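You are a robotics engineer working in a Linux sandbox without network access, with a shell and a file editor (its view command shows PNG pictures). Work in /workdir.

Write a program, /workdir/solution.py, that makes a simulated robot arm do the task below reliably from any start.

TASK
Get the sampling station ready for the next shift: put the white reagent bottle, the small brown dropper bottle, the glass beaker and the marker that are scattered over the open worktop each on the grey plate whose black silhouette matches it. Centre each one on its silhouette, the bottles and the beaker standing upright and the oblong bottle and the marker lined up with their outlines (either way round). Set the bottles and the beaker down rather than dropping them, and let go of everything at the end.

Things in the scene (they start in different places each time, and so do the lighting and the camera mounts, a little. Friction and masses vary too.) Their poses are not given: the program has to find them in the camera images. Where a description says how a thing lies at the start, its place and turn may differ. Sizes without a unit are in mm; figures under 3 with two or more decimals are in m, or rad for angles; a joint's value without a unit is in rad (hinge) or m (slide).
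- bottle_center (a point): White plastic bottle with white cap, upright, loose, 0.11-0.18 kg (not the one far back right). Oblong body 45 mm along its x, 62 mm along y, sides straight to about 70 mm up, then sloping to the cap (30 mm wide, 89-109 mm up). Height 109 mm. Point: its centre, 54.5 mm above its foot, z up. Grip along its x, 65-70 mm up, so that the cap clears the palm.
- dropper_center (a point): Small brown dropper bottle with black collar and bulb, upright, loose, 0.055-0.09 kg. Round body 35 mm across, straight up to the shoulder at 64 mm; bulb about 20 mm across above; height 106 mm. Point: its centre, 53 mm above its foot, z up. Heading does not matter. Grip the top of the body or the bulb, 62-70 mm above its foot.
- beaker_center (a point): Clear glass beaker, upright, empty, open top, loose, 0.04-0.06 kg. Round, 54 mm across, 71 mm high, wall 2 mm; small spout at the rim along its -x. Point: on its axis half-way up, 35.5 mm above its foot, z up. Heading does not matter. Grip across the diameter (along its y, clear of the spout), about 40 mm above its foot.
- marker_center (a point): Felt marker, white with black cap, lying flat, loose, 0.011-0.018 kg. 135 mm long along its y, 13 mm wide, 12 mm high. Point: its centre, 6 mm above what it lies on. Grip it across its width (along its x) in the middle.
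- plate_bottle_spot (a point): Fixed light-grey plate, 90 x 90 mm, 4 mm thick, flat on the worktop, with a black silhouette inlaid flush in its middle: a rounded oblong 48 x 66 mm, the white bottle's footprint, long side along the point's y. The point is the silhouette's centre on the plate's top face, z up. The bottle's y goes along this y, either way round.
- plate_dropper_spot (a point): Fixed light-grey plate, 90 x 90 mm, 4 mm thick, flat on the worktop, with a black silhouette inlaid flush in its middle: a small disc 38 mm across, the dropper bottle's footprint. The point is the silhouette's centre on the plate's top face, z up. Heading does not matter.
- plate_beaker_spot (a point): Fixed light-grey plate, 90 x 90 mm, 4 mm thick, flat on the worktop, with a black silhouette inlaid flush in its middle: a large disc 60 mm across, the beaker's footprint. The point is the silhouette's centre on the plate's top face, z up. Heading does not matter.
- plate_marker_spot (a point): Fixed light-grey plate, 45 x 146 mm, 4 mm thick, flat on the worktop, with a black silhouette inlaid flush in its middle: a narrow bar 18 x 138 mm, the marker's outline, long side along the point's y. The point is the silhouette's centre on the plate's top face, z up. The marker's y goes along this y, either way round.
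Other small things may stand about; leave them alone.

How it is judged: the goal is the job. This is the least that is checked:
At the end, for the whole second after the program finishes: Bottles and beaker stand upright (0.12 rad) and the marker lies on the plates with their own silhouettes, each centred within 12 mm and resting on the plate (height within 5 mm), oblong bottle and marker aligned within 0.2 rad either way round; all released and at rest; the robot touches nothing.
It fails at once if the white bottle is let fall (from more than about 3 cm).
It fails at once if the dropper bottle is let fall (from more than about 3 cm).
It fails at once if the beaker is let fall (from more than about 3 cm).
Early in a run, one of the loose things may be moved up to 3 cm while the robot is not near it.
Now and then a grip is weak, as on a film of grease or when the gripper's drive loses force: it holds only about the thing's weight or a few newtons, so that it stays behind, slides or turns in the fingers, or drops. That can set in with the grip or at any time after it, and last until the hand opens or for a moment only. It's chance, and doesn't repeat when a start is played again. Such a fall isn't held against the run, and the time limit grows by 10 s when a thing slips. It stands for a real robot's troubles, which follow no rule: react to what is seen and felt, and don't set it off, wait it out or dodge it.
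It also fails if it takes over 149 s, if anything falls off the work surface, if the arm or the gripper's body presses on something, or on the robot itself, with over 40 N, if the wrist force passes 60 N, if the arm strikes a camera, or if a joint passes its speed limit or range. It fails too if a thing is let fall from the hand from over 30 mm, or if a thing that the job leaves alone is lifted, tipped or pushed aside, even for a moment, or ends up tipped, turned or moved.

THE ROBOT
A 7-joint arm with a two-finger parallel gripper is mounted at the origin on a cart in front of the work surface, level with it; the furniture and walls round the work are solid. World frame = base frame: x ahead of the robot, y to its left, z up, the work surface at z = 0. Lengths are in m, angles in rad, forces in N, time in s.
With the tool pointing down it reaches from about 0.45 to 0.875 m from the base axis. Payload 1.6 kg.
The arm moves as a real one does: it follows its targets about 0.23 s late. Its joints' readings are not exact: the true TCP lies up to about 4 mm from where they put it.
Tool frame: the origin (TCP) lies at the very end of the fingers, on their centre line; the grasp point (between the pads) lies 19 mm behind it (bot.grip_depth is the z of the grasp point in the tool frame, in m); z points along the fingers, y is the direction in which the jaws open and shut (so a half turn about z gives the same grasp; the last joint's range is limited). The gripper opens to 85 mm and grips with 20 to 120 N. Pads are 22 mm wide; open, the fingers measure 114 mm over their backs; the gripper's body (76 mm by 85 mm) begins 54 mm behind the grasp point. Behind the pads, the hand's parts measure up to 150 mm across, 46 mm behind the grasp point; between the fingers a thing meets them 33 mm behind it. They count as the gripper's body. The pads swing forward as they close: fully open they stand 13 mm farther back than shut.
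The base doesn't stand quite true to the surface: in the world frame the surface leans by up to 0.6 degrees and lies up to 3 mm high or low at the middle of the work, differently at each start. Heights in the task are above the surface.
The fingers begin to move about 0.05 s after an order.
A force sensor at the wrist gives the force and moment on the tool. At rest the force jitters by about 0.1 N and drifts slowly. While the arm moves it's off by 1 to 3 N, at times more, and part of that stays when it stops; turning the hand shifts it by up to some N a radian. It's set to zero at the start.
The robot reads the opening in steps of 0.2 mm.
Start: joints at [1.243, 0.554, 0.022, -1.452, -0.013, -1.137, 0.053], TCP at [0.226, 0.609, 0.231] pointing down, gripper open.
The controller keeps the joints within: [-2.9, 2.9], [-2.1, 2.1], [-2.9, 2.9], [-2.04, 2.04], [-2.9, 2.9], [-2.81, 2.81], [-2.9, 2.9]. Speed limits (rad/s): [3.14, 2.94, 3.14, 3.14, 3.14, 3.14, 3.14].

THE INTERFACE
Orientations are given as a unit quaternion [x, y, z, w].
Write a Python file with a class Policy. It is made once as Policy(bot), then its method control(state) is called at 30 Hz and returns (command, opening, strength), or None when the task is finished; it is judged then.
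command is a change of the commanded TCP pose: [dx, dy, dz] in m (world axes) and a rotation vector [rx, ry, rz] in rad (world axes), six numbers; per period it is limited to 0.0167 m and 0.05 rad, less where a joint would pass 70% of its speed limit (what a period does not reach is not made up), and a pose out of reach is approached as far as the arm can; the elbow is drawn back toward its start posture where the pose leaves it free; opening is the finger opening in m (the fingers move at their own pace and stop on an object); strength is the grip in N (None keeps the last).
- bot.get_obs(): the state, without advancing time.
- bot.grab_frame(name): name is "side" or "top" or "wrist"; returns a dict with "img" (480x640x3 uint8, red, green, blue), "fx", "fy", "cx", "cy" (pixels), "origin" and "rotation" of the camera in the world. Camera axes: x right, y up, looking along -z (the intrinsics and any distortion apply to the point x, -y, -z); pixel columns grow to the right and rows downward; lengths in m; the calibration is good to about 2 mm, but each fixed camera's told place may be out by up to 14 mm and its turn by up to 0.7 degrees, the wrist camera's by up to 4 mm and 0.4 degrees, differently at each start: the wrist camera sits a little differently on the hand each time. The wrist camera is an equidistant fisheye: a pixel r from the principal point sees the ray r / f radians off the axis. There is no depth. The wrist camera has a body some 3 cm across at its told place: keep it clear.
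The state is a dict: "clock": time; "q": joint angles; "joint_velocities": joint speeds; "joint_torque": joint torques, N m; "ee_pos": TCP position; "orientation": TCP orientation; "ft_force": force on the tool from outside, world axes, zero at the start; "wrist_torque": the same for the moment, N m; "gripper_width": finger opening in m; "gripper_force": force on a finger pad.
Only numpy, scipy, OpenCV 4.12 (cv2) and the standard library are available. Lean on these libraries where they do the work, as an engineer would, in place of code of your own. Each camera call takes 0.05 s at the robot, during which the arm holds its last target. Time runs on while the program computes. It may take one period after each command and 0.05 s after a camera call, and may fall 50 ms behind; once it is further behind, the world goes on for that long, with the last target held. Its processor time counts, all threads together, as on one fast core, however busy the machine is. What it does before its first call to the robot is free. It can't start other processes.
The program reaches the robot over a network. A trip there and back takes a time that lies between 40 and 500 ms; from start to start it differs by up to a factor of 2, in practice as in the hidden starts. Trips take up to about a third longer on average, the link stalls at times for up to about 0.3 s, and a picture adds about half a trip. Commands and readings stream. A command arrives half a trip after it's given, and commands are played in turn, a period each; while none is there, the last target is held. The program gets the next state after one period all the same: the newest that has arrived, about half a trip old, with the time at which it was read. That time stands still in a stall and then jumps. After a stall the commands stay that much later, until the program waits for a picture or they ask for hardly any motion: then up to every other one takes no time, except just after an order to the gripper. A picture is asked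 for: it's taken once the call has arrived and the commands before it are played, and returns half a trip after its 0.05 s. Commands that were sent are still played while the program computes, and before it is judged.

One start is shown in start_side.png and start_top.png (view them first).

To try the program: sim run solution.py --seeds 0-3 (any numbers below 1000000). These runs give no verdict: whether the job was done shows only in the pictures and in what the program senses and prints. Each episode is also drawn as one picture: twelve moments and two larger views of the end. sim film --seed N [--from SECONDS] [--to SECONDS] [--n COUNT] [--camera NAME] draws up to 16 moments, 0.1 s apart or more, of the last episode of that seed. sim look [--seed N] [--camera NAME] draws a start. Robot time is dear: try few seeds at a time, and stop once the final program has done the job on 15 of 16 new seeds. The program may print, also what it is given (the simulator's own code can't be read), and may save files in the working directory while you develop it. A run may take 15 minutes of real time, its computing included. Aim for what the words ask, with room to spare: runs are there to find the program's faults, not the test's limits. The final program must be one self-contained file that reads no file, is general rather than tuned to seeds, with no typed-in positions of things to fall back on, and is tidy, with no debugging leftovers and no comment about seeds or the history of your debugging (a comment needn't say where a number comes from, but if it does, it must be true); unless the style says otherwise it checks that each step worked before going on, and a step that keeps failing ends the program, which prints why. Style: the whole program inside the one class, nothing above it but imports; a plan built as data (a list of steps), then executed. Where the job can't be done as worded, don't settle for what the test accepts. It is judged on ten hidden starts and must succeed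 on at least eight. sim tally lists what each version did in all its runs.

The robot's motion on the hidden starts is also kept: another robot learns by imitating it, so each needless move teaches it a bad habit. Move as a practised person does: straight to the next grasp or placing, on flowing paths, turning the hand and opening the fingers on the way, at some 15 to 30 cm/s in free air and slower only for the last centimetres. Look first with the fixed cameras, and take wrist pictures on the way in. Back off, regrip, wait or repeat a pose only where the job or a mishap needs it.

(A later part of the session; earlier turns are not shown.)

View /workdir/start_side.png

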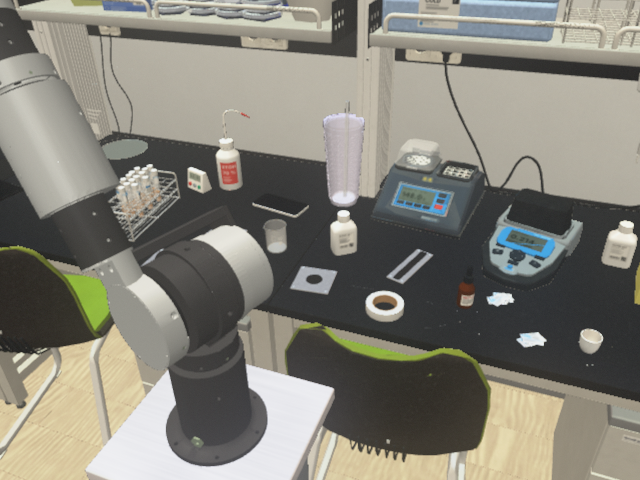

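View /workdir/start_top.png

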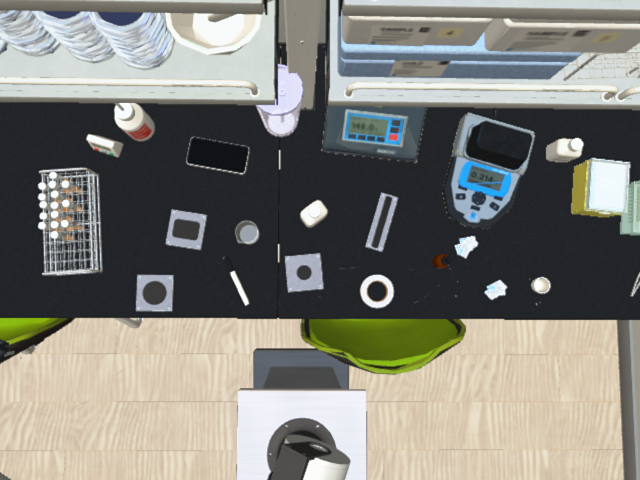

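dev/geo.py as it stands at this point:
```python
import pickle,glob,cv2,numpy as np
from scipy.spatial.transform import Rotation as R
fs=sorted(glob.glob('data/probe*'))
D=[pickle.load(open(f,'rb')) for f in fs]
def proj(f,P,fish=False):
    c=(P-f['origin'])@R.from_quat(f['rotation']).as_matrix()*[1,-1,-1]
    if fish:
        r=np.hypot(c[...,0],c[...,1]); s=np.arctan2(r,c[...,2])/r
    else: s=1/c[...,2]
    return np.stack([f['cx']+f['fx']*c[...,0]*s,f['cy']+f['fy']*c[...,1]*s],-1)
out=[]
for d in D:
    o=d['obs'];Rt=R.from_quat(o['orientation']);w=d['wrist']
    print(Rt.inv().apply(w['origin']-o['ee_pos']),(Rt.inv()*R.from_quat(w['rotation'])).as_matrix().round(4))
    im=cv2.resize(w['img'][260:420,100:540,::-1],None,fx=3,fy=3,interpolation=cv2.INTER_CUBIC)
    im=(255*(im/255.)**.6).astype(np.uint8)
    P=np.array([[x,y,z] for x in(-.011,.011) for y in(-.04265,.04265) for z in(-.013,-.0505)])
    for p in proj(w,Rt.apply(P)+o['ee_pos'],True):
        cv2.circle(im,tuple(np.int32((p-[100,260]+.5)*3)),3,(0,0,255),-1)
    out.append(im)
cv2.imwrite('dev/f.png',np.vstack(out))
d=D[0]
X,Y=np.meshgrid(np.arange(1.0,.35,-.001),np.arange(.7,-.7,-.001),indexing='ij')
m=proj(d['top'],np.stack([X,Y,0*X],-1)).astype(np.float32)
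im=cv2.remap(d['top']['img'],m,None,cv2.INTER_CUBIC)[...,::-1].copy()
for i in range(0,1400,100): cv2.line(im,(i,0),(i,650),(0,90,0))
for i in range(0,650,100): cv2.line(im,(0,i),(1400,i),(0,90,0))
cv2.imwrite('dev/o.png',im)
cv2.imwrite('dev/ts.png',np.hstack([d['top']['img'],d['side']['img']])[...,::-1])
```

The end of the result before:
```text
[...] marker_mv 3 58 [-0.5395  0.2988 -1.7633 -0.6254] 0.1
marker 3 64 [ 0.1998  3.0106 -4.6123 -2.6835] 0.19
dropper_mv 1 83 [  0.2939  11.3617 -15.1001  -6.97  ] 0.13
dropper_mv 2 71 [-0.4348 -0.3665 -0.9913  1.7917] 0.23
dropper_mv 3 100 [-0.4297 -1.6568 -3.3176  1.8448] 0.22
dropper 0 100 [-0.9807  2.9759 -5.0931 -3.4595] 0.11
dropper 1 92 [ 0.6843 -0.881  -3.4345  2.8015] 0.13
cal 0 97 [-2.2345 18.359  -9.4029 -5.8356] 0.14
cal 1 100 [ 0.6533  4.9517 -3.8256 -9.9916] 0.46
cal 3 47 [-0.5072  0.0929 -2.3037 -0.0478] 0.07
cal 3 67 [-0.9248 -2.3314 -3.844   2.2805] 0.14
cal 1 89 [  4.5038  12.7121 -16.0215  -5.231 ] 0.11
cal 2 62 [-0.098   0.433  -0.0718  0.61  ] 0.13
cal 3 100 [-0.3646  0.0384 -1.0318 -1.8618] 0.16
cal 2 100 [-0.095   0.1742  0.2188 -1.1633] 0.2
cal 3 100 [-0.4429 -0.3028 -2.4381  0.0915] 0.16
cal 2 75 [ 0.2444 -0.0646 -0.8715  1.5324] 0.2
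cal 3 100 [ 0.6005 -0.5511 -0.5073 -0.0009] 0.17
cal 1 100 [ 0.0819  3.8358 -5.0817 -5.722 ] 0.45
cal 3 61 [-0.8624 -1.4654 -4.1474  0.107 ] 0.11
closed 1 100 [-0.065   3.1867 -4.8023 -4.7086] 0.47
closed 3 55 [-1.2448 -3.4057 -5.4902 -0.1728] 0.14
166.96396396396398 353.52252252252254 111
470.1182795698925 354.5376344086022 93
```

```bash
cd /workdir; cat > dev/facet.py <<'E'
import pickle,cv2,numpy as np
from scipy.spatial.transform import Rotation as R
from scipy.optimize import least_squares
np.set_printoptions(precision=4,suppress=True,linewidth=200)
L,F=pickle.load(open('data/explore.pkl','rb'));f0=F[0]
Rt=R.from_quat(f0['st']['orientation']);mp=Rt.inv().apply(f0['origin']-f0['st']['ee_pos']);mr=Rt.inv()*R.from_quat(f0['rotation'])
def facets(img):
    g=img.min(2);out=[]
    for cx in(166,470):
        w=g[328:375,cx-28:cx+28]
        n,lab,st,ce=cv2.connectedComponentsWithStats(cv2.morphologyEx((w>185).astype(np.uint8),cv2.MORPH_OPEN,np.ones((2,2),np.uint8)))
        print([(s[4],c.round(1)+[cx-28,328]) for s,c in zip(st[1:],ce[1:])],end=' | ')
    print()
facets(f0['img'])
for i in range(17,29): facets(cv2.imread('pics/look_%d.png'%i))
for u,v in[(166.96,353.52),(470.1,354.5)]:
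    a=np.array([u-f0['cx'],v-f0['cy']])/f0['fx'];t=np.linalg.norm(a);d=np.r_[a/t*np.sin(t),np.cos(t)]*[1,-1,-1]
    d=(R.from_rotvec([-.005,.011,.001])*mr).apply(d);o=mp+[-.0006,.0006,-.0005];print(o+d*(.011-o[0])/d[0])
E
python3 dev/facet.py; for s in $(seq 12 39); do sim look --seed $s --camera top; done | tail -1
```

```text
[(np.int32(92), array([169.1, 355.9]))] | [(np.int32(81), array([470.7, 355.8]))] | 
[(np.int32(88), array([181. , 357.7]))] | [(np.int32(89), array([478.5, 357.7]))] | 
[(np.int32(91), array([176.2, 353.3]))] | [(np.int32(96), array([481.9, 351.5]))] | 
[(np.int32(333), array([149.2, 334. ])), (np.int32(87), array([180.8, 344.1]))] | [(np.int32(94), array([476. , 342.1]))] | 
[(np.int32(215), array([147.9, 332.1])), (np.int32(102), array([181. , 340.1]))] | [(np.int32(2), array([497. , 328.5])), (np.int32(101), array([481.3, 339.9]))] | 
[(np.int32(500), array([151.9, 336.5])), (np.int32(35), array([141.6, 351.5])), (np.int32(104), array([178.2, 356.5]))] | [(np.int32(113), array([486.2, 354.4]))] | 
[(np.int32(4), array([138.5, 328.5])), (np.int32(13), array([147.8, 328.8])), (np.int32(51), array([159.7, 330. ])), (np.int32(6), array([142. , 330.5])), (np.int32(35), array([146. , 336.5])), (np.int32(8), array([139.5, 334.5])), (np.int32(101), array([173.1, 352.8]))] | [(np.int32(102), array([476.7, 351.3]))] | 
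[(np.int32(95), array([172.6, 354.2]))] | [(np.int32(98), array([475.3, 355.1]))] | 
[(np.int32(595), array([151. , 337.8])), (np.int32(98), array([181.2, 353.6]))] | [(np.int32(110), array([485.1, 352.2]))] | 
[(np.int32(81), array([173.9, 354.3]))] | [(np.int32(77), array([468.4, 353.4]))] | 
[(np.int32(4), array([167.5, 328.5])), (np.int32(96), array([183. , 356.5]))] | [(np.int32(99), array([479.1, 356.1]))] | 
[(np.int32(4), array([163.5, 328.5])), (np.int32(99), array([173.8, 351.8]))] | [(np.int32(103), array([482.2, 350.7]))] | 
[(np.int32(49), array([159.4, 329.2])), (np.int32(6), array([162. , 333.5])), (np.int32(6), array([166. , 332.5])), (np.int32(4), array([169.5, 332.5])), (np.int32(4), array([140.5, 347.5])), (np.int32(100), array([181.4, 354.8]))] | [(np.int32(104), array([486.7, 354. ]))] | 
[ 0.011  -0.0446 -0.0571]
[ 0.011   0.042  -0.0577]
picture: /workdir/pics/look_56.png
```

```bash
cd /workdir; cat > solution.py <<'E'
import itertools
from collections import deque
from types import SimpleNamespace

import cv2
import numpy as np
from scipy.optimize import least_squares
from scipy.spatial.transform import Rotation


class Policy:
    """Puts the bottle, the dropper, the beaker and the marker on their plates.

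    The top camera finds everything roughly. From that a plan is built, as a list of steps,
    and executed by a generator that yields once per control period. Wrist pictures taken on
    the way refine each target. A move is a sum of smooth, overlapping strokes.

    A hand pose is [x, y, z, yaw, pitch]: the TCP, the heading of the tool's x axis and a tilt
    about the jaw axis. A thing's own frame has its origin at the centre of its foot.
    """

    class Mishap(Exception):
        """A step did not do what it should."""

    RATE = 30
    GRIP_FORCE = 25.0
    FULL_OPENING = 0.085
    PLATE_HEIGHT = 0.004
    LOOK_HEIGHT = 0.155         # TCP height of the empty hand in transit
    TRAVEL_SPEED = 0.28
    LIFT_SPEED = 0.22
    TURN_SPEED = 1.25
    WRIST_RANGE = 2.0           # yaw allowed to either side of the arm's own bearing
    EASY_REACH = 0.52           # nearer to the base than this the elbow has to swing out
    PRESS_DEPTH = 0.0022        # lead of the command over the hand while it feels for contact
    MAX_MISHAPS = 3             # recoveries allowed for each thing
    WORKTOP = ((0.34, 0.71), (-0.48, 0.50))          # x and y limits of the open worktop
    FINGER_FACET = (0.011, 0.0433, -0.0574)          # bright facet behind an open pad, tool frame

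    # width: between the jaws; grip: TCP height at the grasp; opening: on the way in;
    # bulk: (radius, top) of cylinders that enclose it; jaws: yaw of the hand to the thing's x.
    THINGS = {
        "bottle": dict(width=0.045, grip=0.050, opening=0.085, jaws=np.pi / 2,
                       bulk=((0.036, 0.080), (0.016, 0.109))),
        "dropper": dict(width=0.035, grip=0.045, opening=0.070, jaws=None,
                        bulk=((0.018, 0.072), (0.012, 0.106))),
        "beaker": dict(width=0.054, grip=0.026, opening=0.085, jaws=None,
                       bulk=((0.032, 0.071),)),
        "marker": dict(width=0.013, grip=0.003, opening=0.045, jaws=np.pi / 2,
                       bulk=((0.068, 0.012),)),
    }
    # Parts of the open hand: half sizes along tool x and y, and height above the TCP.
    HAND_BOXES = ((0.013, 0.057, 0.0), (0.020, 0.075, 0.035), (0.040, 0.045, 0.070))

    def __init__(self, bot):
        cv2.setNumThreads(1)
        self.models = self._build_models()
        self.bot = bot
        self.state = bot.get_obs()
        tool = Rotation.from_quat(self.state["orientation"]).as_matrix()
        self.pose = np.r_[self.state["ee_pos"], np.arctan2(tool[1, 0], tool[0, 0]), 0.0]
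        self.recent = deque([self.pose] * 6, maxlen=6)   # the arm is near the oldest of these
        self.queue = np.zeros((0, 5))                    # pose increments still to be sent
        self.opening = self.FULL_OPENING
        self.mount = None                # wrist camera in the tool frame
        self.things = {}                 # name -> pose on the worktop
        self.plates = {}                 # name -> pose in the top picture and wrist sightings
        self.warp = np.zeros(4)          # top camera's error: shift x, shift y, turn, scale
        self.lean = np.zeros(3)          # worktop: height, slope along x, slope along y
        self.held = None
        self.script = self._run()

    def control(self, state):
        self.state = state
        if next(self.script, "finished") == "finished":
            return None
        before = self.pose
        if len(self.queue):
            self.pose, self.queue = before + self.queue[0], self.queue[1:]
        self.recent.append(self.pose)
        turn = Rotation.from_matrix(self._tool_axes(self.pose) @ self._tool_axes(before).T)
        return np.r_[self.pose[:3] - before[:3], turn.as_rotvec()], self.opening, self.GRIP_FORCE

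    # ------------------------------------------------------------------ plan

    def _run(self):
        try:
            yield from self._survey()
            yield from self._execute(self._build_plan())
            print("Done: every thing stands on its plate.")
        except self.Mishap as mishap:
            print(f"Stopped: {mishap}")
        yield from self._drain()

    def _build_plan(self):
        order = min(itertools.permutations(self.THINGS), key=self._order_cost())
        return [step for name in order for step in self._steps_for(name)]

    @staticmethod
    def _steps_for(name):
        return [("approach", name), ("grasp", name), ("carry", name),
                ("set_down", name), ("release", name), ("verify", name)]

    def _execute(self, plan):
        actions = dict(approach=self._approach, grasp=self._grasp, carry=self._carry,
                       set_down=self._set_down, release=self._release, verify=self._verify,
                       recover=self._recover)
        mishaps = dict.fromkeys(self.THINGS, 0)
        while plan:
            action, name = plan.pop(0)
            try:
                yield from actions[action](name)
            except self.Mishap as mishap:
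                mishaps[name] += 1
                print(f"{self.state['clock']:.1f} s, {action} {name}: {mishap}")
                if mishaps[name] > self.MAX_MISHAPS:
                    yield from self._let_go_and_rise()
                    raise self.Mishap(f"the {name} keeps failing ({mishap})")
                plan = ([("recover", name)] + self._steps_for(name)
                        + [step for step in plan if step[1] != name])

    def _order_cost(self):
        """Returns the cost of an order of things: empty travel, plus crowding of the hand."""
        crowding = {}

        def cost(order):
            here, total = self.pose[:2], 0.0
            for i, name in enumerate(order):
                thing, spot = self.things[name], self._spot(name)
                key = (name, frozenset(order[:i]))
                if key not in crowding:
                    others = {other: (self._spot(other) if other in order[:i] else pose)
                              for other, pose in self.things.items() if other != name}
                    crowding[key] = sum(
                        self._crowding(at.pos[:2], self.THINGS[name]["grip"],
                                       self._jaw_yaws(name, at), others).min()
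                        for at in (thing, spot))
                total += np.linalg.norm(thing.pos[:2] - here) + crowding[key]
                here = spot.pos[:2]
            return total
        return cost

    # ----------------------------------------------------------------- steps

    def _survey(self):
        """Finds the plates and the things in the top picture."""
        self._calibrate_wrist_camera()
        view = self._picture("top")
        (x0, x1), (y0, y1) = self.WORKTOP
        area = np.array([[x0, y0], [x0, y1], [x1, y1], [x1, y0]])
        taken = []
        for name in [f"{name} plate" for name in self.THINGS] + list(self.THINGS):
            found = yield from self._find(view, name, area, taken)
            if found is None:
                raise self.Mishap(f"the top camera does not show the {name}")
            taken.append(found.pos[:2])
            if name in self.THINGS:
                found.from_top = True
                self.things[name] = found
            else:
                self.plates[name.split()[0]] = SimpleNamespace(top=found, sightings=[])

    def _approach(self, name):
        """Flies to the thing, looks at it on the way in and comes down around it."""
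        spec, thing = self.THINGS[name], self.things[name]
        goal = self._grasp_pose(name)
        self.opening = max(self.opening, spec["opening"])
        self._travel(np.r_[goal[:2], self.LOOK_HEIGHT, goal[3:]], name)
        yield from self._until_in_view(thing.pos, spec["bulk"][-1][1], 14)
        view = self._picture("wrist")
        yield from self._sight_plates(view)
        found = yield from self._find(view, name, self._square(thing.pos, 0.07), self._taken(name))
        if found is None:
            raise self.Mishap("it is not where it was expected")
        self.things[name] = found
        goal = self._grasp_pose(name)
        self.opening = spec["opening"]
        self._descend(goal, name)
        yield from self._arrive(goal)

    def _grasp(self, name):
        spec, thing = self.THINGS[name], self.things[name]
        self.opening = 0.0
        widths = deque(maxlen=3)
        for _ in range(2 * self.RATE):
            yield
            widths.append((self.state["clock"], self.state["gripper_width"]))
            (t0, w0), (t1, w1) = widths[0], widths[-1]
            if w1 < spec["opening"] - 0.005 and t1 - t0 > 0.05 and abs(w1 - w0) < 0.0005:
                break
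        width = self.state["gripper_width"]
        if abs(width - spec["width"]) > 0.005:
            raise self.Mishap(f"the jaws closed to {width * 1000:.0f} mm")
        axes = self._tool_axes(self.pose)
        self.held = SimpleNamespace(width=width, pos=axes.T @ (thing.pos - self.pose[:3]),
                                    rot=axes.T @ thing.rot)

    def _carry(self, name):
        """Lifts the thing and brings it over its plate, checking the grip on the way."""
        goal = self._place_pose(name)
        self._travel(goal, name)
        while len(self.queue) > 14:
            yield
            self._check_grip(name)
        view = self._picture("wrist")
        yield from self._sight_plates(view, name)

    def _set_down(self, name):
        """Lowers the thing until the plate is felt to carry it."""
        goal = self._place_pose(name)
        self._descend(goal + [0, 0, 0.0015, 0, 0], name)
        forces = deque(maxlen=8)
        for _ in range(8 * self.RATE):
            yield
            self._check_grip(name)
            z, force = self.state["ee_pos"][2], self.state["ft_force"][2]
            forces.append(force)
            if force - np.median(forces) > (2.0 if z < goal[2] + 0.006 else 5.0):
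                self._hold_at(z + 0.0002)
                return
            if z < goal[2] - 0.008:
                break
            if not len(self.queue):
                self._hold_at(min(self.pose[2], z - self.PRESS_DEPTH))
        raise self.Mishap("the plate was not felt")

    def _release(self, name):
        axes = self._tool_axes(self.pose)
        self.things[name] = self._placement(self.pose[:3] + axes @ self.held.pos, axes @ self.held.rot)
        free = self.held.width + 0.008
        self.opening, self.held = self.THINGS[name]["opening"], None
        for _ in range(2 * self.RATE):
            yield
            if self.state["gripper_width"] > free:
                return
        raise self.Mishap("the jaws did not open")

    def _verify(self, name):
        """Rises from the thing and checks in passing that it sits on its silhouette."""
        self._add(self._stroke([0, 0, self.LOOK_HEIGHT - self.pose[2], 0, 0]))
        while len(self.queue) > 9:
            yield
        view = self._picture("wrist")
        yield

    def _recover(self, name):
        yield from self._let_go_and_rise()

    def _let_go_and_rise(self):
        self.queue = self.queue[:0]
        self.held = None
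        self.opening = self.FULL_OPENING
        for _ in range(15):
            yield
        self._add(self._stroke([0, 0, self.LOOK_HEIGHT - self.pose[2], 0, 0]))
        yield from self._drain()

    def _check_grip(self, name):
        if self.state["gripper_width"] < self.held.width - 0.004:
            raise self.Mishap("it slipped from the fingers")

    # ------------------------------------------------------- grasps and places

    def _jaw_yaws(self, name, at, grasping=True):
        """Headings of the hand that suit a thing or a silhouette at the given pose."""
        if self.THINGS[name]["jaws"] is not None:
            return self._heading(at.rot) + self.THINGS[name]["jaws"] + np.array([0, np.pi])
        yaws = self._future()[-1, 3] + np.arange(24) * np.pi / 12
        if name == "beaker" and grasping:
            yaws = yaws[np.abs(np.cos(yaws - self._heading(at.rot))) > 0.75]
        return yaws

    def _best_yaw(self, name, xy, z, yaws):
        bearing = np.arctan2(xy[1], xy[0])
        twist = self._wrap(yaws - bearing)
        others = {other: pose for other, pose in self.things.items() if other != name}
        cost = (np.abs(bearing + twist - self._future()[-1, 3]) + 0.4 * np.abs(twist)
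                + 100 * np.maximum(np.abs(twist) - self.WRIST_RANGE, 0)
                + 5 * self._crowding(xy, z, yaws, others))
        return bearing + twist[np.argmin(cost)]

    def _crowding(self, xy, z, yaws, others):
        """For each yaw, a penalty that grows as the open hand comes near the other things."""
        penalty = np.zeros(len(yaws))
        for name, pose in others.items():
            if name == "marker":
                continue
            local = np.exp(-1j * yaws) * complex(*(pose.pos[:2] - xy))
            for (radius, top), (half_x, half_y, level) in itertools.product(
                    self.THINGS[name]["bulk"], self.HAND_BOXES):
                if z + level < top + 0.005:
                    gap = np.hypot(np.maximum(np.abs(local.real) - half_x, 0),
                                   np.maximum(np.abs(local.imag) - half_y, 0)) - radius
                    penalty += (np.maximum(0.025 - gap, 0) / 0.015) ** 2
        return penalty

    def _grasp_pose(self, name):
        thing = self.things[name]
        xy = thing.pos[:2]
        z = thing.pos[2] + self.THINGS[name]["grip"]
        return np.r_[xy, z, self._best_yaw(name, xy, z, self._jaw_yaws(name, thing)), 0.0]

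    def _place_pose(self, name):
        """The hand pose at which the held thing stands on its silhouette."""
        spot = self._spot(name)
        up = self.held.rot[:, 2]
        pose = np.array([0, 0, 0, 0, -np.arctan2(up[0], -up[2])])
        yaws = self._jaw_yaws(name, spot, grasping=False)
        pose[3] = self._best_yaw(name, spot.pos[:2], self.THINGS[name]["grip"], yaws)
        pose[:3] = spot.pos - self._tool_axes(pose) @ self.held.pos
        return pose

    def _taken(self, name):
        return [pose.pos[:2] for other, pose in self.things.items() if other != name]

    # ---------------------------------------------------------------- motion

    @staticmethod
    def _tool_axes(pose):
        return Rotation.from_euler("ZYX", [pose[3], pose[4], np.pi]).as_matrix()

    @staticmethod
    def _wrap(angle):
        return (angle + np.pi) % (2 * np.pi) - np.pi

    @staticmethod
    def _heading(rot):
        return np.arctan2(rot[1, 0], rot[0, 0])

    def _stroke(self, change, ramp=0.4):
        """Increments that make up a change of pose, with a bell-edged speed profile."""
        change = np.asarray(change, float)
        cruise = max(np.linalg.norm(change[:2]) / self.TRAVEL_SPEED, abs(change[2]) / self.LIFT_SPEED,
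                     np.linalg.norm(change[3:]) / self.TURN_SPEED)
        speed = np.convolve(np.ones(int(cruise * self.RATE) + 1),
                            np.hanning(int(ramp * self.RATE) + 2)[1:-1])
        return np.outer(speed / speed.sum(), change)

    def _with(self, stroke, delay):
        queue = np.zeros((max(len(self.queue), delay + len(stroke)), 5))
        queue[:len(self.queue)] = self.queue
        queue[delay:delay + len(stroke)] += stroke
        return queue

    def _add(self, stroke, delay=0):
        self.queue = self._with(stroke, delay)

    def _future(self, queue=None):
        queue = self.queue if queue is None else queue
        return self.pose + np.vstack([np.zeros(5), np.cumsum(queue, axis=0)])

    def _hold_at(self, z):
        self.queue = np.array([[0, 0, z - self.pose[2], 0, 0]])

    def _floor(self, path, name):
        """The lowest safe TCP height at each pose of a path."""
        hang = self.THINGS[name]["grip"] if self.held else 0.0
        reach = (0.070 if name == "marker" else 0.045) if self.held else 0.060
        floor = np.full(len(path), hang + 0.045)
        for other, pose in self.things.items():
            if self.held and other == name:
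                continue
            distance = np.linalg.norm(path[:, :2] - pose.pos[:2], axis=1)
            margin = 0.04 if pose.from_top else 0.015
            for radius, top in self.THINGS[other]["bulk"]:
                floor = np.where(distance < radius + reach + margin,
                                 np.maximum(floor, top + hang + 0.02), floor)
                floor = np.where(distance < radius + 0.075 + margin, np.maximum(floor, top - 0.02), floor)
        return floor

    def _add_when_clear(self, stroke, name, end):
        """Starts a stroke as early as the way allows; end is the pose the hand leaves or enters."""
        for delay in range(len(self.queue) + 1):
            path = self._future(self._with(stroke, delay))
            away = np.linalg.norm(path[:, :2] - end[:2], axis=1) + 0.05 * np.abs(path[:, 3] - end[3])
            floor = np.minimum(self._floor(path, name), end[2] + (away / 0.004) ** 3 * 0.02)
            if np.all((path[:, 2] > floor - 0.012) | (away < 0.0005)):
                break
        self._add(stroke, delay)

    def _travel(self, goal, name):
        """Rises as far as needed and swings over to the goal, staying at cruising height."""
        start = self._future()[-1]
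        stroke = self._stroke((goal - start) * [1, 1, 0, 1, 1], ramp=0.6)
        share = np.cumsum(np.linalg.norm(stroke, axis=1) + 1e-12)
        share = np.r_[0, share / share[-1]]
        middle = (start[:2] + goal[:2]) / 2
        radius = min((np.linalg.norm(start[:2]) + np.linalg.norm(goal[:2])) / 2, self.EASY_REACH)
        bow = middle * max(radius / np.linalg.norm(middle) - 1, 0)
        stroke[:, :2] += np.outer(np.diff(4 * share * (1 - share)), bow)
        height = max(self._floor(start + np.cumsum(stroke, axis=0), name).max(), goal[2])
        if height < start[2]:
            stroke[:, 2] = np.diff(share) * (height - start[2])
        else:
            self._add(self._stroke([0, 0, height - start[2], 0, 0]))
        self._add_when_clear(stroke, name, self.pose)

    def _descend(self, goal, name):
        """Bends the move under way toward the goal and sinks to it."""
        change = goal - self._future()[-1]
        self._add(self._stroke(change * [1, 1, 0, 1, 1]))
        self._add_when_clear(self._stroke(change * [0, 0, 1, 0, 0], ramp=0.5), name, goal)

    def _arrive(self, goal):
        for _ in range(len(self.queue) + 2 * self.RATE):
            yield
            if np.linalg.norm(self.state["ee_pos"] - goal[:3]) < 0.004:
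                return
        raise self.Mishap("the hand did not reach it")

    def _drain(self):
        while len(self.queue):
            yield

    def _until_in_view(self, pos, height, lead):
        """Waits until at most lead periods of the move are left and the fingers hide nothing."""
        points = pos + self._ring(0.04, 0.04, 0.04, 0.0, height)
        for _ in range(len(self.queue) + 6):
            if len(self.queue) <= lead:
                pose = self.recent[0]
                axes = self._tool_axes(pose)
                view = SimpleNamespace(**vars(self.mount.lens), origin=pose[:3] + axes @ self.mount.pos,
                                       axes=axes @ self.mount.axes, gap=self.state["gripper_width"])
                if self._visible(view, self._project(view, points)).mean() > 0.9:
                    return
            yield

    # --------------------------------------------------------------- cameras

    def _picture(self, camera):
        frame = self.bot.grab_frame(camera)
        self.state = self.bot.get_obs()
        return self._view(frame, camera == "wrist")

    def _view(self, frame, wrist):
        image = frame["img"]
        view = SimpleNamespace(
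            wrist=wrist, focal=np.array([frame["fx"], frame["fy"]]),
            centre=np.array([frame["cx"], frame["cy"]]), origin=np.array(frame["origin"]),
            axes=Rotation.from_quat(frame["rotation"]).as_matrix() * [1, -1, -1],
            gap=self.state["gripper_width"], image=image,
            grey=cv2.GaussianBlur(cv2.cvtColor(image, cv2.COLOR_RGB2GRAY).astype(np.float32),
                                  (0, 0), 0.8 if wrist else 0.4),
            brown=cv2.blur(cv2.subtract(image[..., 0], image[..., 1]).astype(np.float32), (3, 3)))
        if wrist and self.mount:
            view.tool_axes = view.axes @ self.mount.axes.T
            view.origin += view.tool_axes @ self.mount.error
            view.tool_pos = view.origin - view.tool_axes @ self.mount.pos
        return view

    def _calibrate_wrist_camera(self):
        """Finds where the wrist camera really sits from two bright facets on the open fingers."""
        view = self._picture("wrist")
        tool = Rotation.from_quat(self.state["orientation"]).as_matrix()
        facets = self.state["ee_pos"] + (np.array(self.FINGER_FACET) * [[1, -1, 1], [1, 1, 1]]) @ tool.T
        seen = []
        for u, v in self._project(view, facets).astype(int):
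            window = view.image[v - 26:v + 27, u - 28:u + 29].min(axis=2)
            _, _, stats, centres = cv2.connectedComponentsWithStats((window > 170).astype(np.uint8))
            fitting = [centre for (left, top, width, height, area), centre in zip(stats, centres)
                       if left > 0 and top > 0 and 55 < area < 170 and width < 25 and height < 18]
            if len(fitting) == 1:
                seen.append(fitting[0] + [u - 28, v - 26])
        error = np.zeros(3)
        if len(seen) == 2:
            error = least_squares(lambda e: (self._project(view, facets - tool @ e) - seen).ravel(),
                                  error, x_scale=0.001).x
        self.mount = SimpleNamespace(
            pos=tool.T @ (view.origin - self.state["ee_pos"]) + error, axes=tool.T @ view.axes,
            error=error, lens=SimpleNamespace(wrist=True, focal=view.focal, centre=view.centre))

    @staticmethod
    def _project(view, points):
        local = (points - view.origin) @ view.axes
        if view.wrist:
            off_axis = np.hypot(local[:, 0], local[:, 1]) + 1e-12
            scale = np.arctan2(off_axis, local[:, 2]) / off_axis
        else:
            scale = 1 / local[:, 2]
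        return view.centre + view.focal * local[:, :2] * scale[:, None]

    @staticmethod
    def _unproject(view, pixel, z):
        """The world xy at which a pixel's ray passes the height z."""
        offset = (pixel - view.centre) / view.focal
        angle = np.linalg.norm(offset) + 1e-12
        ray = view.axes @ np.r_[offset, angle / np.tan(angle) if view.wrist else 1.0]
        return (view.origin + ray * (z - view.origin[2]) / ray[2])[:2]

    @staticmethod
    def _visible(view, pixels):
        """Which pixels lie in the picture and, for the wrist camera, clear of the gripper."""
        u, v = pixels.T
        visible = (u > 4) & (u < 635) & (v > 4) & (v < 475)
        if view.wrist:
            between = (np.abs(u - view.centre[0]) < 1150 * view.gap) & (v < 345 + 600 * view.gap)
            visible &= (v < 285 + 150 * view.gap) | between
        return visible

    # ------------------------------------------------------- plates and worktop

    def _surface(self, xy):
        return self.lean @ np.r_[1, xy - np.mean(self.WORKTOP, axis=1)]

    def _warp_terms(self, xy):
        x, y = xy - np.mean(self.WORKTOP, axis=1)
        return np.array([[1, 0, -y, x], [0, 1, x, y]])

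    def _spot(self, name):
        """The best estimate of a silhouette's pose."""
        plate = self.plates[name]
        xy, yaw = plate.top.pos[:2], self._heading(plate.top.rot)
        if plate.sightings:
            sightings = np.array(plate.sightings)
            x, y, _, yaw = np.average(sightings[:, :4], axis=0, weights=sightings[:, 4] ** -2)
            xy = np.array([x, y])
        else:
            xy, yaw = xy + self._warp_terms(xy) @ self.warp, yaw + self.warp[2]
        return self._placement(np.r_[xy, self._surface(xy) + self.PLATE_HEIGHT], self._about_z(yaw))

    def _sight_plates(self, view, carried=None):
        """Measures the plates in a wrist picture; updates the worktop and the top camera's error."""
        view.hidden = []
        for name, thing in self.things.items():
            if name == carried:
                thing = self._placement(view.tool_pos + view.tool_axes @ self.held.pos,
                                        view.tool_axes @ self.held.rot)
            if np.linalg.norm(thing.pos[:2] - view.origin[:2]) < 0.35:
                corners = np.vstack([part for part, _ in self.models[name].parts])
                pixels = self._project(view, thing.pos + corners @ thing.rot.T)
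                view.hidden.append(cv2.convexHull(pixels.astype(np.float32))[:, 0])
        for name, plate in self.plates.items():
            spot, model = self._spot(name), self.models[f"{name} plate"]
            if np.linalg.norm(spot.pos[:2] - view.origin[:2]) > 0.9 * view.origin[2]:
                continue
            known = any(other.sightings for other in self.plates.values())
            found = self._slide(view, model, spot, 0.016 if known else 0.036)
            if found.score > 0.3:
                found = self._refine(view, model, found, [0.01, 0.01, 0.006, 0, 0, 0.05])
                if found.score > 0.75 and found.shown > 0.55:
                    error = 0.03 * np.sum((found.pos - view.origin) ** 2) / 2 / found.shown ** 3
                    yaw = self._heading(spot.rot)
                    yaw += self._wrap(self._heading(found.rot) - yaw)
                    plate.sightings.append([*found.pos, yaw, error])
                    self._update_frame()
            yield
        view.hidden = []

    def _update_frame(self):
        lean = [np.c_[np.diag(1 / np.array([0.005, 0.006, 0.006])), np.zeros(3)]]
        warp = [np.c_[np.diag(1 / np.array([0.02, 0.02, 0.007, 0.007])), np.zeros(4)]]
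        for name, plate in self.plates.items():
            for x, y, z, _, error in plate.sightings:
                offset = np.array([x, y]) - np.mean(self.WORKTOP, axis=1)
                lean.append(np.r_[1, offset, z - self.PLATE_HEIGHT] / error)
            if plate.sightings:
                top = plate.top.pos[:2]
                warp.append(np.c_[self._warp_terms(top), self._spot(name).pos[:2] - top] / 0.0015)
        before = self.warp
        self.lean, self.warp = (np.linalg.lstsq(rows[:, :-1], rows[:, -1], rcond=None)[0]
                                for rows in (np.vstack(lean), np.vstack(warp)))
        for thing in self.things.values():
            if thing.from_top:
                thing.pos[:2] += self._warp_terms(thing.pos[:2]) @ (self.warp - before)

    # ---------------------------------------------------------------- shapes

    @staticmethod
    def _placement(pos, rot, score=0.0):
        return SimpleNamespace(pos=np.array(pos, float), rot=rot, score=score, from_top=False)

    @staticmethod
    def _about_z(yaw):
        return Rotation.from_euler("z", yaw).as_matrix()

    @staticmethod
    def _square(pos, half):
        return pos[:2] + half * np.array([[-1, -1], [-1, 1], [1, 1], [1, -1]])

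    @staticmethod
    def _ring(half_x, half_y, corner, *heights):
        """Points round a rounded rectangle (a circle if all three sizes agree) at each height."""
        angle = (np.arange(32) + 0.5) * np.pi / 16
        unit = np.c_[np.cos(angle), np.sin(angle)]
        flat = np.sign(unit) * [half_x - corner, half_y - corner] + corner * unit
        return np.vstack([np.c_[flat, np.full(32, z)] for z in heights])

    def _build_models(self):
        """Each model is a list of convex parts: brighter (1) or darker (-1) than their
        surroundings, or just in the way (0). Parts of an opaque model hide each other's outlines.
        turn: the yaw after which it looks the same again; blob: how candidates are picked out."""
        def box(half_x, half_y, corner, *heights):
            return self._ring(*np.array([half_x, half_y, corner, *heights]) / 1000)

        def disc(radius, *heights):
            return box(radius, radius, radius, *heights)

        def rod(*stations):
            return np.vstack([disc(radius, y)[::2, [0, 2, 1]] + [0, 0, 0.006] for radius, y in stations])

        def model(parts, opaque, turn, blob, middle):
            return SimpleNamespace(parts=parts, opaque=opaque, turn=turn, blob=blob, middle=middle)

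        square = (box(45, 45, 0.5, 0), 1)
        return {
            "bottle plate": model([square, (box(24, 33, 10, 0), -1)], False, np.pi, "hole", 0),
            "dropper plate": model([square, (disc(19, 0), -1)], False, np.pi / 2, "hole", 0),
            "beaker plate": model([square, (disc(30, 0), -1)], False, np.pi / 2, "hole", 0),
            "marker plate": model([(box(22.5, 73, 0.5, 0), 1), (box(9, 69, 6, 0), -1)],
                                  False, np.pi, "hole", 0),
            "bottle": model([(np.vstack([box(22.5, 31, 9, 3, 68), disc(13, 86)]), 1),
                             (disc(15, 89, 109), 1)], True, np.pi, "solid", 0.055),
            "dropper": model([(np.vstack([disc(17.5, 2, 60), disc(11, 71)]), 1),
                              (np.vstack([disc(11.5, 71, 82), disc(6, 106)]), 0)], True, 0, "brown", 0.045),
            "beaker": model([(disc(25, 3), 1), (disc(27, 70), 1),
                             (np.vstack([disc(26, 3), disc(27, 70)]), 1)], False, 0, "solid", 0.035),
            "marker": model([(rod((4.5, -67.5), (6, -45), (6, 22)), 1), (rod((6.5, 24), (6, 67.5)), 0)],
                            False, np.pi, "thin", 0.006),
        }

    @staticmethod
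    def _inside(polygon, points, margin=0.0):
        """Which points lie in a convex polygon (as cv2.convexHull orders it), grown by margin."""
        edges = np.roll(polygon, -1, axis=0) - polygon
        normals = np.c_[edges[:, 1], -edges[:, 0]] / (np.linalg.norm(edges, axis=1)[:, None] + 1e-12)
        return (points @ normals.T - np.sum(polygon * normals, axis=1) < margin).all(axis=1)

    def _outline(self, view, model, pose, count=48):
        """The model's outline in a picture: world points, pixels, normals from bright to dark,
        and the share of the outline that is not hidden."""
        hulls = []
        for part, sign in model.parts:
            corners = pose.pos + part @ pose.rot.T
            local = (corners - view.origin) @ view.axes
            flat = (local[:, :2] / np.maximum(local[:, 2:], 1e-3)).astype(np.float32)
            order = cv2.convexHull(flat, returnPoints=False)[:, 0]
            hulls.append((corners[np.r_[order, order[0]]], sign))
        drawn = [self._project(view, hull) for hull, _ in hulls]
        points, pixels, normals = [], [], []
        for (hull, sign), line in zip(hulls, drawn):
            if not sign:
                continue
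            length = np.r_[0, np.cumsum(np.linalg.norm(np.diff(line, axis=0), axis=1) + 1e-9)]
            along = (np.arange(count) + 0.5) / count * length[-1]
            edge = np.searchsorted(length, along) - 1
            step = hull[edge + 1] - hull[edge]
            point = hull[edge] + step * ((along - length[edge]) / np.diff(length)[edge])[:, None]
            pixel = self._project(view, point)
            tangent = self._project(view, point + 0.01 * step) - pixel
            normal = sign * tangent[:, ::-1] * [1, -1] / (np.linalg.norm(tangent, axis=1)[:, None] + 1e-12)
            keep = np.ones(count, bool)
            for other in drawn if model.opaque else ():
                if other is not line:
                    keep &= ~self._inside(other[:-1], pixel, 1.0)
            points.append(point[keep])
            pixels.append(pixel[keep])
            normals.append(normal[keep])
        points, pixels, normals = np.vstack(points), np.vstack(pixels), np.vstack(normals)
        shown = self._visible(view, pixels)
        for polygon in getattr(view, "hidden", ()):
            shown &= ~self._inside(polygon, pixels, 4.0)
        return points[shown], pixels[shown], normals[shown], shown.mean() if len(shown) else 0.0

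    # --------------------------------------------------------------- fitting

    @staticmethod
    def _sample(view, model, pixels):
        pixels = pixels.astype(np.float32)
        values = cv2.remap(view.grey, pixels, None, cv2.INTER_LINEAR, borderMode=cv2.BORDER_REPLICATE)
        if model.blob == "brown":
            values += 2 * cv2.remap(view.brown, pixels, None, cv2.INTER_LINEAR)
        return values

    def _scale(self, view, pos):
        """Pixels per metre at a place."""
        return view.focal[0] / np.linalg.norm(pos - view.origin)

    def _slide(self, view, model, pose, reach):
        """Slides the model's outline over the picture to where it has the most contrast."""
        _, pixels, normals, shown = self._outline(view, model, pose, 28)
        if shown < 0.3:
            return self._placement(pose.pos, pose.rot)
        centre = pose.pos + model.middle * pose.rot[:, 2]
        step = 3.0 if view.wrist else 1.2
        count = np.ceil(reach * self._scale(view, centre) / step)
        shifts = step * np.mgrid[-count:count + 1, -count:count + 1].reshape(2, -1).T
        bright, dark = (self._sample(view, model, shifts[:, None] + pixels + side * step * normals)
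                        for side in (-1, 1))
        scores = np.clip(4 * (bright - dark) / (bright + dark + 1), -0.2, 1).mean(axis=1)
        best = np.argmax(scores)
        xy = self._unproject(view, self._project(view, centre[None])[0] + shifts[best], centre[2])
        return self._placement(pose.pos + np.r_[xy - centre[:2], 0], pose.rot, scores[best])

    def _refine(self, view, model, pose, freedom, axes=np.eye(3), reaches=(6, 3)):
        """Fits the outline to the picture's edges. freedom: how far the pose may be off, along and
        about the given axes. The score is the share of the shown outline that lies on an edge."""
        pose = self._placement(pose.pos, pose.rot)
        freedom = np.array(freedom)
        basis = np.kron(np.eye(2), axes)[:, freedom > 0] * freedom[freedom > 0]
        for reach in reaches:
            reach = reach if view.wrist else (reach + 1) // 2
            points, pixels, normals, pose.shown = self._outline(view, model, pose)
            if len(points) < 12:
                pose.score = 0.0
                break
            offsets = np.arange(-reach - 2, reach + 3)
            profile = self._sample(view, model, pixels[:, None] + offsets[:, None] * normals[:, None])
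            drop = profile[:, :-2] - profile[:, 2:]
            peak = np.argmax(drop[:, 1:-1] * np.exp(-0.5 * (offsets[2:-2] / reach) ** 2), axis=1) + 1
            left, top, right = (drop[np.arange(len(peak)), peak + i] for i in (-1, 0, 1))
            miss = peak - reach - 1 + np.clip(0.5 * (right - left) / (2 * top - left - right + 1e-3), -1, 1)
            edge = top > 12
            centre = pose.pos + model.middle * pose.rot[:, 2]
            motion = basis[:3].T[:, None] + np.cross(basis[3:].T[:, None], points - centre)
            moved = self._project(view, (points + 0.01 * motion).reshape(-1, 3)).reshape(len(motion), -1, 2)
            slope = 100 * np.sum((moved - pixels) * normals, axis=2).T
            rows = np.vstack([slope[edge], np.eye(len(motion))])
            wanted = np.r_[miss[edge], np.zeros(len(motion))]
            fit = least_squares(lambda x: rows @ x - wanted, np.zeros(len(motion)), lambda x: rows.copy(),
                                loss="cauchy", f_scale=reach / 4, max_nfev=8).x
            change = basis @ fit
            turn = Rotation.from_rotvec(change[3:]).as_matrix()
            pose.pos, pose.rot = centre + change[:3] + turn @ (pose.pos - centre), turn @ pose.rot
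            pose.score = np.mean(edge & (np.abs(miss - slope @ fit) < (1.6 if view.wrist else 0.6)))
        return pose

    def _blobs(self, view, model, area):
        """World xy of the blobs within an area that could be the model."""
        sides = np.linspace(area, np.roll(area, -1, axis=0), 5).reshape(-1, 2)
        pixels = self._project(view, np.vstack([np.c_[sides, np.full(20, z)] for z in (0, 2 * model.middle)]))
        low = np.clip(pixels.min(axis=0) - 20, 0, [600, 440]).astype(int)
        high = np.clip(pixels.max(axis=0) + 20, low + 40, [640, 480]).astype(int)
        shrink = 2 if view.wrist else 1
        window = np.s_[low[1]:high[1]:shrink, low[0]:high[0]:shrink]
        scale = self._scale(view, np.r_[area.mean(axis=0), model.middle]) / shrink
        grey = view.grey[window]
        bench = np.percentile(grey, 30)

        def above(level):
            return (grey > bench + level * (250 - bench)).astype(np.uint8)

        def opened(mask, size):
            kernel = cv2.getStructuringElement(cv2.MORPH_ELLIPSE, (int(size * scale) | 1,) * 2)
            return cv2.morphologyEx(mask, cv2.MORPH_OPEN, kernel)

        if model.blob == "hole":
            masks, sizes = [1 - above(level) for level in (0.2, 0.35, 0.5)], (700, 3600)
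        elif model.blob == "solid":
            masks, sizes = [opened(above(level), 0.036) for level in (0.12, 0.4)], (1200, 9000)
        elif model.blob == "thin":
            white = [above(level) for level in (0.55, 0.85)]
            masks, sizes = [mask - opened(mask, 0.022) for mask in white], (500, 2200)
        else:
            masks, sizes = [cv2.dilate((view.brown[window] > 18).astype(np.uint8), None)], (200, 4000)
        blobs = []
        for mask in masks:
            _, _, stats, centres = cv2.connectedComponentsWithStats(mask, connectivity=4)
            for size, centre in zip(stats[1:, 4] * (1000 / scale) ** 2, centres[1:]):
                if sizes[0] < size < sizes[1]:
                    xy = self._unproject(view, low + shrink * centre, model.middle)
                    if (np.all((area.min(axis=0) < xy) & (xy < area.max(axis=0)))
                            and all(np.linalg.norm(xy - other) > 0.008 for other in blobs)):
                        blobs.append(xy)
        return blobs

    def _find(self, view, name, area, taken):
        """The best fit of a model standing on the worktop within an area, or None."""
        model = self.models[name]
        level = self.PLATE_HEIGHT if model.blob == "hole" else 0.0
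        guesses = []
        for xy in self._blobs(view, model, area):
            if any(np.linalg.norm(xy - other) < 0.04 for other in taken):
                continue
            foot = np.r_[xy, self._surface(xy) + level]
            tries = []
            for yaw in np.arange(0, model.turn + 1e-9 if not model.turn else model.turn, np.pi / 12):
                rot = self._about_z(yaw)
                shift = 0.022 * rot[:, 1] if name == "marker" else 0
                tries.append(self._slide(view, model, self._placement(foot + shift, rot), 0.009))
            guesses.append(max(tries, key=lambda pose: pose.score))
            yield
        freedom = [0.01, 0.01, 0, 0, 0, 0.2 if model.turn else 0]
        fits = [self._refine(view, model, guess, freedom, reaches=(6, 4, 3))
                for guess in sorted(guesses, key=lambda pose: -pose.score)[:3] if guess.score > 0.3]
        yield
        best = max(fits, key=lambda pose: pose.score, default=None)
        if best is None or best.score < 0.5:
            return None
        if name == "marker":
            best = self._find_cap(view, best)
        if name == "beaker":
            best.rot = self._find_spout(view, best)
        return best

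    def _find_cap(self, view, pose):
        """The white barrel fits either way round; the cap is at the end that is darker beyond."""
        model = self.models["marker"]
        turned = self._placement(pose.pos - 0.0455 * pose.rot[:, 1], pose.rot @ self._about_z(np.pi))

        def darkness(guess):
            grid = np.array([[x, y, 0.006] for x in (-0.012, -0.003, 0.003, 0.012)
                             for y in np.linspace(0.03, 0.062, 12)])
            pixels = self._project(view, guess.pos + grid @ guess.rot.T).reshape(4, -1, 2)
            values = self._sample(view, model, pixels)
            return np.median(np.minimum(values[0], values[3]) - values[1:3].mean(axis=0))

        if darkness(turned) > darkness(pose):
            return self._refine(view, model, turned, [0.01, 0.01, 0, 0, 0, 0.1])
        return pose

    def _find_spout(self, view, pose):
        """The beaker's heading, from where its rim leaves the circle."""
        angles = np.arange(72) * np.pi / 36
        spread = np.arange(-3, 4)
        bulge = 0.006 * (1 - np.abs(spread) / 4.5)

        def contrast(radii):
            around = angles[:, None] + spread * np.pi / 36
            sides = []
            for radius in (radii - 0.0012, radii + 0.0018):
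                points = np.stack([radius * np.cos(around), radius * np.sin(around), 0.070 + 0 * around], -1)
                pixels = self._project(view, pose.pos + points.reshape(-1, 3)).reshape(72, -1, 2)
                sides.append(self._sample(view, self.models["beaker"], pixels))
            return np.clip(sides[0] - sides[1], -25, 25).mean(axis=1)

        return self._about_z(angles[np.argmax(contrast(0.027 + bulge) - contrast(0.027 + 0 * bulge))] + np.pi)
E
cat > dev/common.py <<'E'
import sys,pickle,glob,time,cv2,numpy as np
sys.path.insert(0,'/workdir')
from solution import Policy
from types import SimpleNamespace as NS
from scipy.spatial.transform import Rotation as R
np.set_printoptions(precision=4,suppress=True,linewidth=200)
class Bot:
    def __init__(s,obs,fr): s.o=obs;s.f=fr
    def get_obs(s): return s.o
    def grab_frame(s,n): return s.f[n]
def run(g):
    ts=[];t=time.process_time()
    try:
        while True:
            next(g);n=time.process_time();ts.append(n-t);t=n
    except StopIteration as e:
        ts.append(time.process_time()-t);run.ts=np.array(ts);return e.value
def draw(p,view,items,k=2,box=None):
    im=cv2.resize(view.image[...,::-1],None,fx=k,fy=k,interpolation=cv2.INTER_CUBIC)
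    for n,pose in items:
        if pose is None: continue
        px=p._outline(view,p.models[n],pose)[1]
        for q in px: cv2.circle(im,tuple(np.int32((q+.5)*k)),1,(0,255,0) if 'plate' in n else (255,0,255),-1)
        a,b=p._project(view,np.array([pose.pos+[0,0,.07*(n=='beaker')],pose.pos+pose.rot@([-.04,0,.07] if n=='beaker' else [0,.067*(n=='marker'),0])]))
        cv2.line(im,tuple(np.int32(a*k)),tuple(np.int32(b*k)),(0,0,255))
        cv2.putText(im,'%s %.2f'%(n[:3],pose.score),tuple(np.int32(a*k)),0,.5,(0,255,255))
    return im if box is None else im[box[1]*k:box[3]*k,box[0]*k:box[2]*k]
def tile(ims,n):
    ims=list(ims)
    while len(ims)%n: ims.append(0*ims[0])
    return np.vstack([np.hstack(ims[i:i+n]) for i in range(0,len(ims),n)])
E
cat > dev/t_top.py <<'E'
from common import *
d=pickle.load(open(sorted(glob.glob('data/probe*'))[0],'rb'))
ims=[]
for s,i in enumerate(list(range(5,17))+list(range(29,57))):
    f=dict(d);f['top']=dict(d['top'],img=cv2.imread('pics/look_%d.png'%i)[...,::-1].copy())
    p=Policy(Bot(d['obs'],f))
    try: run(p._survey())
    except Policy.Mishap as e: print(e)
    it=[(n+' plate',q.top) for n,q in p.plates.items()]+list(p.things.items())
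    print(s,np.array([q.score for n,q in it]).round(2),run.ts.sum().round(2),'rmin %.3f'%min(np.hypot(*q.pos[:2]) for n,q in it),'xmax %.3f'%max(q.pos[0] for n,q in it),'y %.2f %.2f'%(min(q.pos[1] for n,q in it),max(q.pos[1] for n,q in it)), '%.2f'%p._heading(p.things['marker'].rot) if 'marker' in p.things else '')
    ims.append(draw(p,p._view(f['top'],False),it,2,(110,150,500,330)))
print(p.mount.error)
for k in range(4): cv2.imwrite('dev/m%d.png'%k,tile(ims[k*10:k*10+10],2))
E
python3 dev/t_top.py
```

```text
0 [0.99 1.   1.   0.97 0.59 1.   0.53 1.  ] 0.45 rmin 0.411 xmax 0.554 y -0.33 0.32 -1.93
1 [1.   1.   1.   0.98 0.74 0.9  0.55 1.  ] 0.25 rmin 0.413 xmax 0.587 y -0.31 0.41 -2.02
2 [0.91 1.   0.84 0.89 0.65 0.58 0.56 0.98] 0.26 rmin 0.432 xmax 0.603 y -0.33 0.32 -1.17
the top camera does not show the bottle
3 [1.   0.98 1.   0.91] 0.26 rmin 0.442 xmax 0.529 y -0.16 0.39 
4 [1.   1.   1.   0.99 0.65 0.92 0.64 0.94] 0.24 rmin 0.418 xmax 0.566 y -0.36 0.32 -1.39
the top camera does not show the bottle
5 [1.   0.99 0.98 0.85] 0.24 rmin 0.430 xmax 0.543 y -0.02 0.37 
6 [0.92 0.94 0.99 0.89 0.6  0.61 0.63 0.98] 0.25 rmin 0.444 xmax 0.619 y -0.38 0.39 -1.86
the top camera does not show the beaker
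7 [1.   1.   1.   0.97 0.62 0.62] 0.25 rmin 0.401 xmax 0.514 y -0.26 0.34 
the top camera does not show the bottle
8 [1.   1.   0.95 0.93] 0.25 rmin 0.428 xmax 0.543 y -0.37 0.42 
9 [0.84 1.   1.   0.88 0.51 1.   0.51 0.98] 0.29 rmin 0.449 xmax 0.597 y -0.35 0.36 -1.47
10 [0.88 0.98 0.95 0.86 0.5  0.81 0.65 1.  ] 0.27 rmin 0.409 xmax 0.605 y -0.30 0.35 -1.82
the top camera does not show the beaker
11 [1.   1.   1.   0.93 0.69 1.  ] 0.27 rmin 0.420 xmax 0.584 y -0.13 0.33 
12 [0.91 0.97 0.77 0.85 0.58 1.   0.61 0.94] 0.25 rmin 0.457 xmax 0.603 y -0.34 0.41 -1.48
the top camera does not show the bottle
13 [1.   1.   1.   0.97] 0.25 rmin 0.439 xmax 0.539 y 0.01 0.31 
the top camera does not show the beaker
14 [0.99 1.   1.   0.96 0.83 0.67] 0.25 rmin 0.491 xmax 0.585 y -0.29 0.30 
the top camera does not show the beaker
15 [1.   1.   1.   0.94 0.6  0.83] 0.25 rmin 0.467 xmax 0.589 y -0.24 0.35 
the top camera does not show the bottle
16 [0.83 1.   0.91 0.86] 0.25 rmin 0.399 xmax 0.587 y -0.19 0.36 
17 [1.   1.   1.   1.   0.56 0.76 0.58 0.98] 0.26 rmin 0.415 xmax 0.573 y -0.30 0.32 -1.08
the top camera does not show the bottle
18 [0.72 0.97 0.9  0.86] 0.26 rmin 0.431 xmax 0.575 y -0.29 0.07 
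the top camera does not show the bottle
19 [0.81 0.83 0.64 0.88] 0.26 rmin 0.570 xmax 0.605 y -0.14 0.41 
the top camera does not show the beaker
20 [0.96 0.99 1.   0.9  0.73 0.88] 0.26 rmin 0.415 xmax 0.596 y -0.28 0.35 
the top camera does not show the bottle
21 [0.96 0.93 0.92 0.91] 0.26 rmin 0.431 xmax 0.601 y -0.31 0.37 
22 [0.98 0.97 0.86 0.89 0.52 0.56 0.58 0.92] 0.27 rmin 0.398 xmax 0.582 y -0.28 0.37 -1.67
the top camera does not show the bottle
23 [0.97 0.84 0.71 0.89] 0.27 rmin 0.447 xmax 0.595 y -0.19 0.30 
24 [1.   1.   1.   0.95 0.71 0.79 0.69 0.98] 0.25 rmin 0.422 xmax 0.612 y -0.31 0.38 -1.64
25 [0.79 0.99 0.88 0.88 0.54 0.72 0.56 1.  ] 0.25 rmin 0.418 xmax 0.611 y -0.29 0.37 -1.54
26 [0.96 0.98 1.   0.88 0.5  0.65 0.63 0.98] 0.25 rmin 0.399 xmax 0.576 y -0.28 0.40 -1.87
27 [0.82 0.68 0.73 0.86 0.52 0.71 0.62 0.98] 0.24 rmin 0.418 xmax 0.619 y -0.27 0.35 -1.77
the top camera does not show the beaker
28 [1.   1.   1.   0.99 0.73 0.9 ] 0.24 rmin 0.429 xmax 0.612 y -0.26 0.42 
29 [0.99 0.99 0.99 0.96 0.67 0.77 0.54 1.  ] 0.27 rmin 0.379 xmax 0.610 y -0.32 0.40 -1.58
30 [0.92 0.81 0.66 0.86 0.66 0.75 0.51 1.  ] 0.31 rmin 0.406 xmax 0.629 y -0.39 0.31 -1.68
the top camera does not show the bottle
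31 [0.9  1.   0.95 0.92] 0.31 rmin 0.396 xmax 0.544 y -0.27 0.33 
32 [1.   1.   1.   0.9  0.57 0.51 0.57 0.96] 0.25 rmin 0.401 xmax 0.557 y -0.15 0.40 -1.46
the top camera does not show the dropper
33 [1.   1.   0.88 0.98 0.62] 0.25 rmin 0.414 xmax 0.569 y -0.34 0.34 
the top camera does not show the bottle
34 [1.   1.   1.   0.97] 0.25 rmin 0.440 xmax 0.575 y -0.33 0.32 
35 [1.   1.   1.   0.92 0.51 0.51 0.62 1.  ] 0.29 rmin 0.408 xmax 0.601 y -0.38 0.40 -1.95
36 [1.   1.   0.93 0.91 0.6  0.73 0.51 0.92] 0.36 rmin 0.416 xmax 0.545 y -0.37 0.39 -1.31
the top camera does not show the bottle
37 [0.97 1.   0.99 0.94] 0.36 rmin 0.403 xmax 0.459 y -0.20 0.40 
the top camera does not show the dropper
38 [1.   1.   1.   0.96 0.74] 0.36 rmin 0.463 xmax 0.557 y -0.33 0.35 
39 [0.92 1.   1.   0.86 0.58 0.65 0.58 0.98] 0.24 rmin 0.425 xmax 0.584 y -0.41 0.29 -1.66
[ 0.0008  0.002  -0.0002]
```

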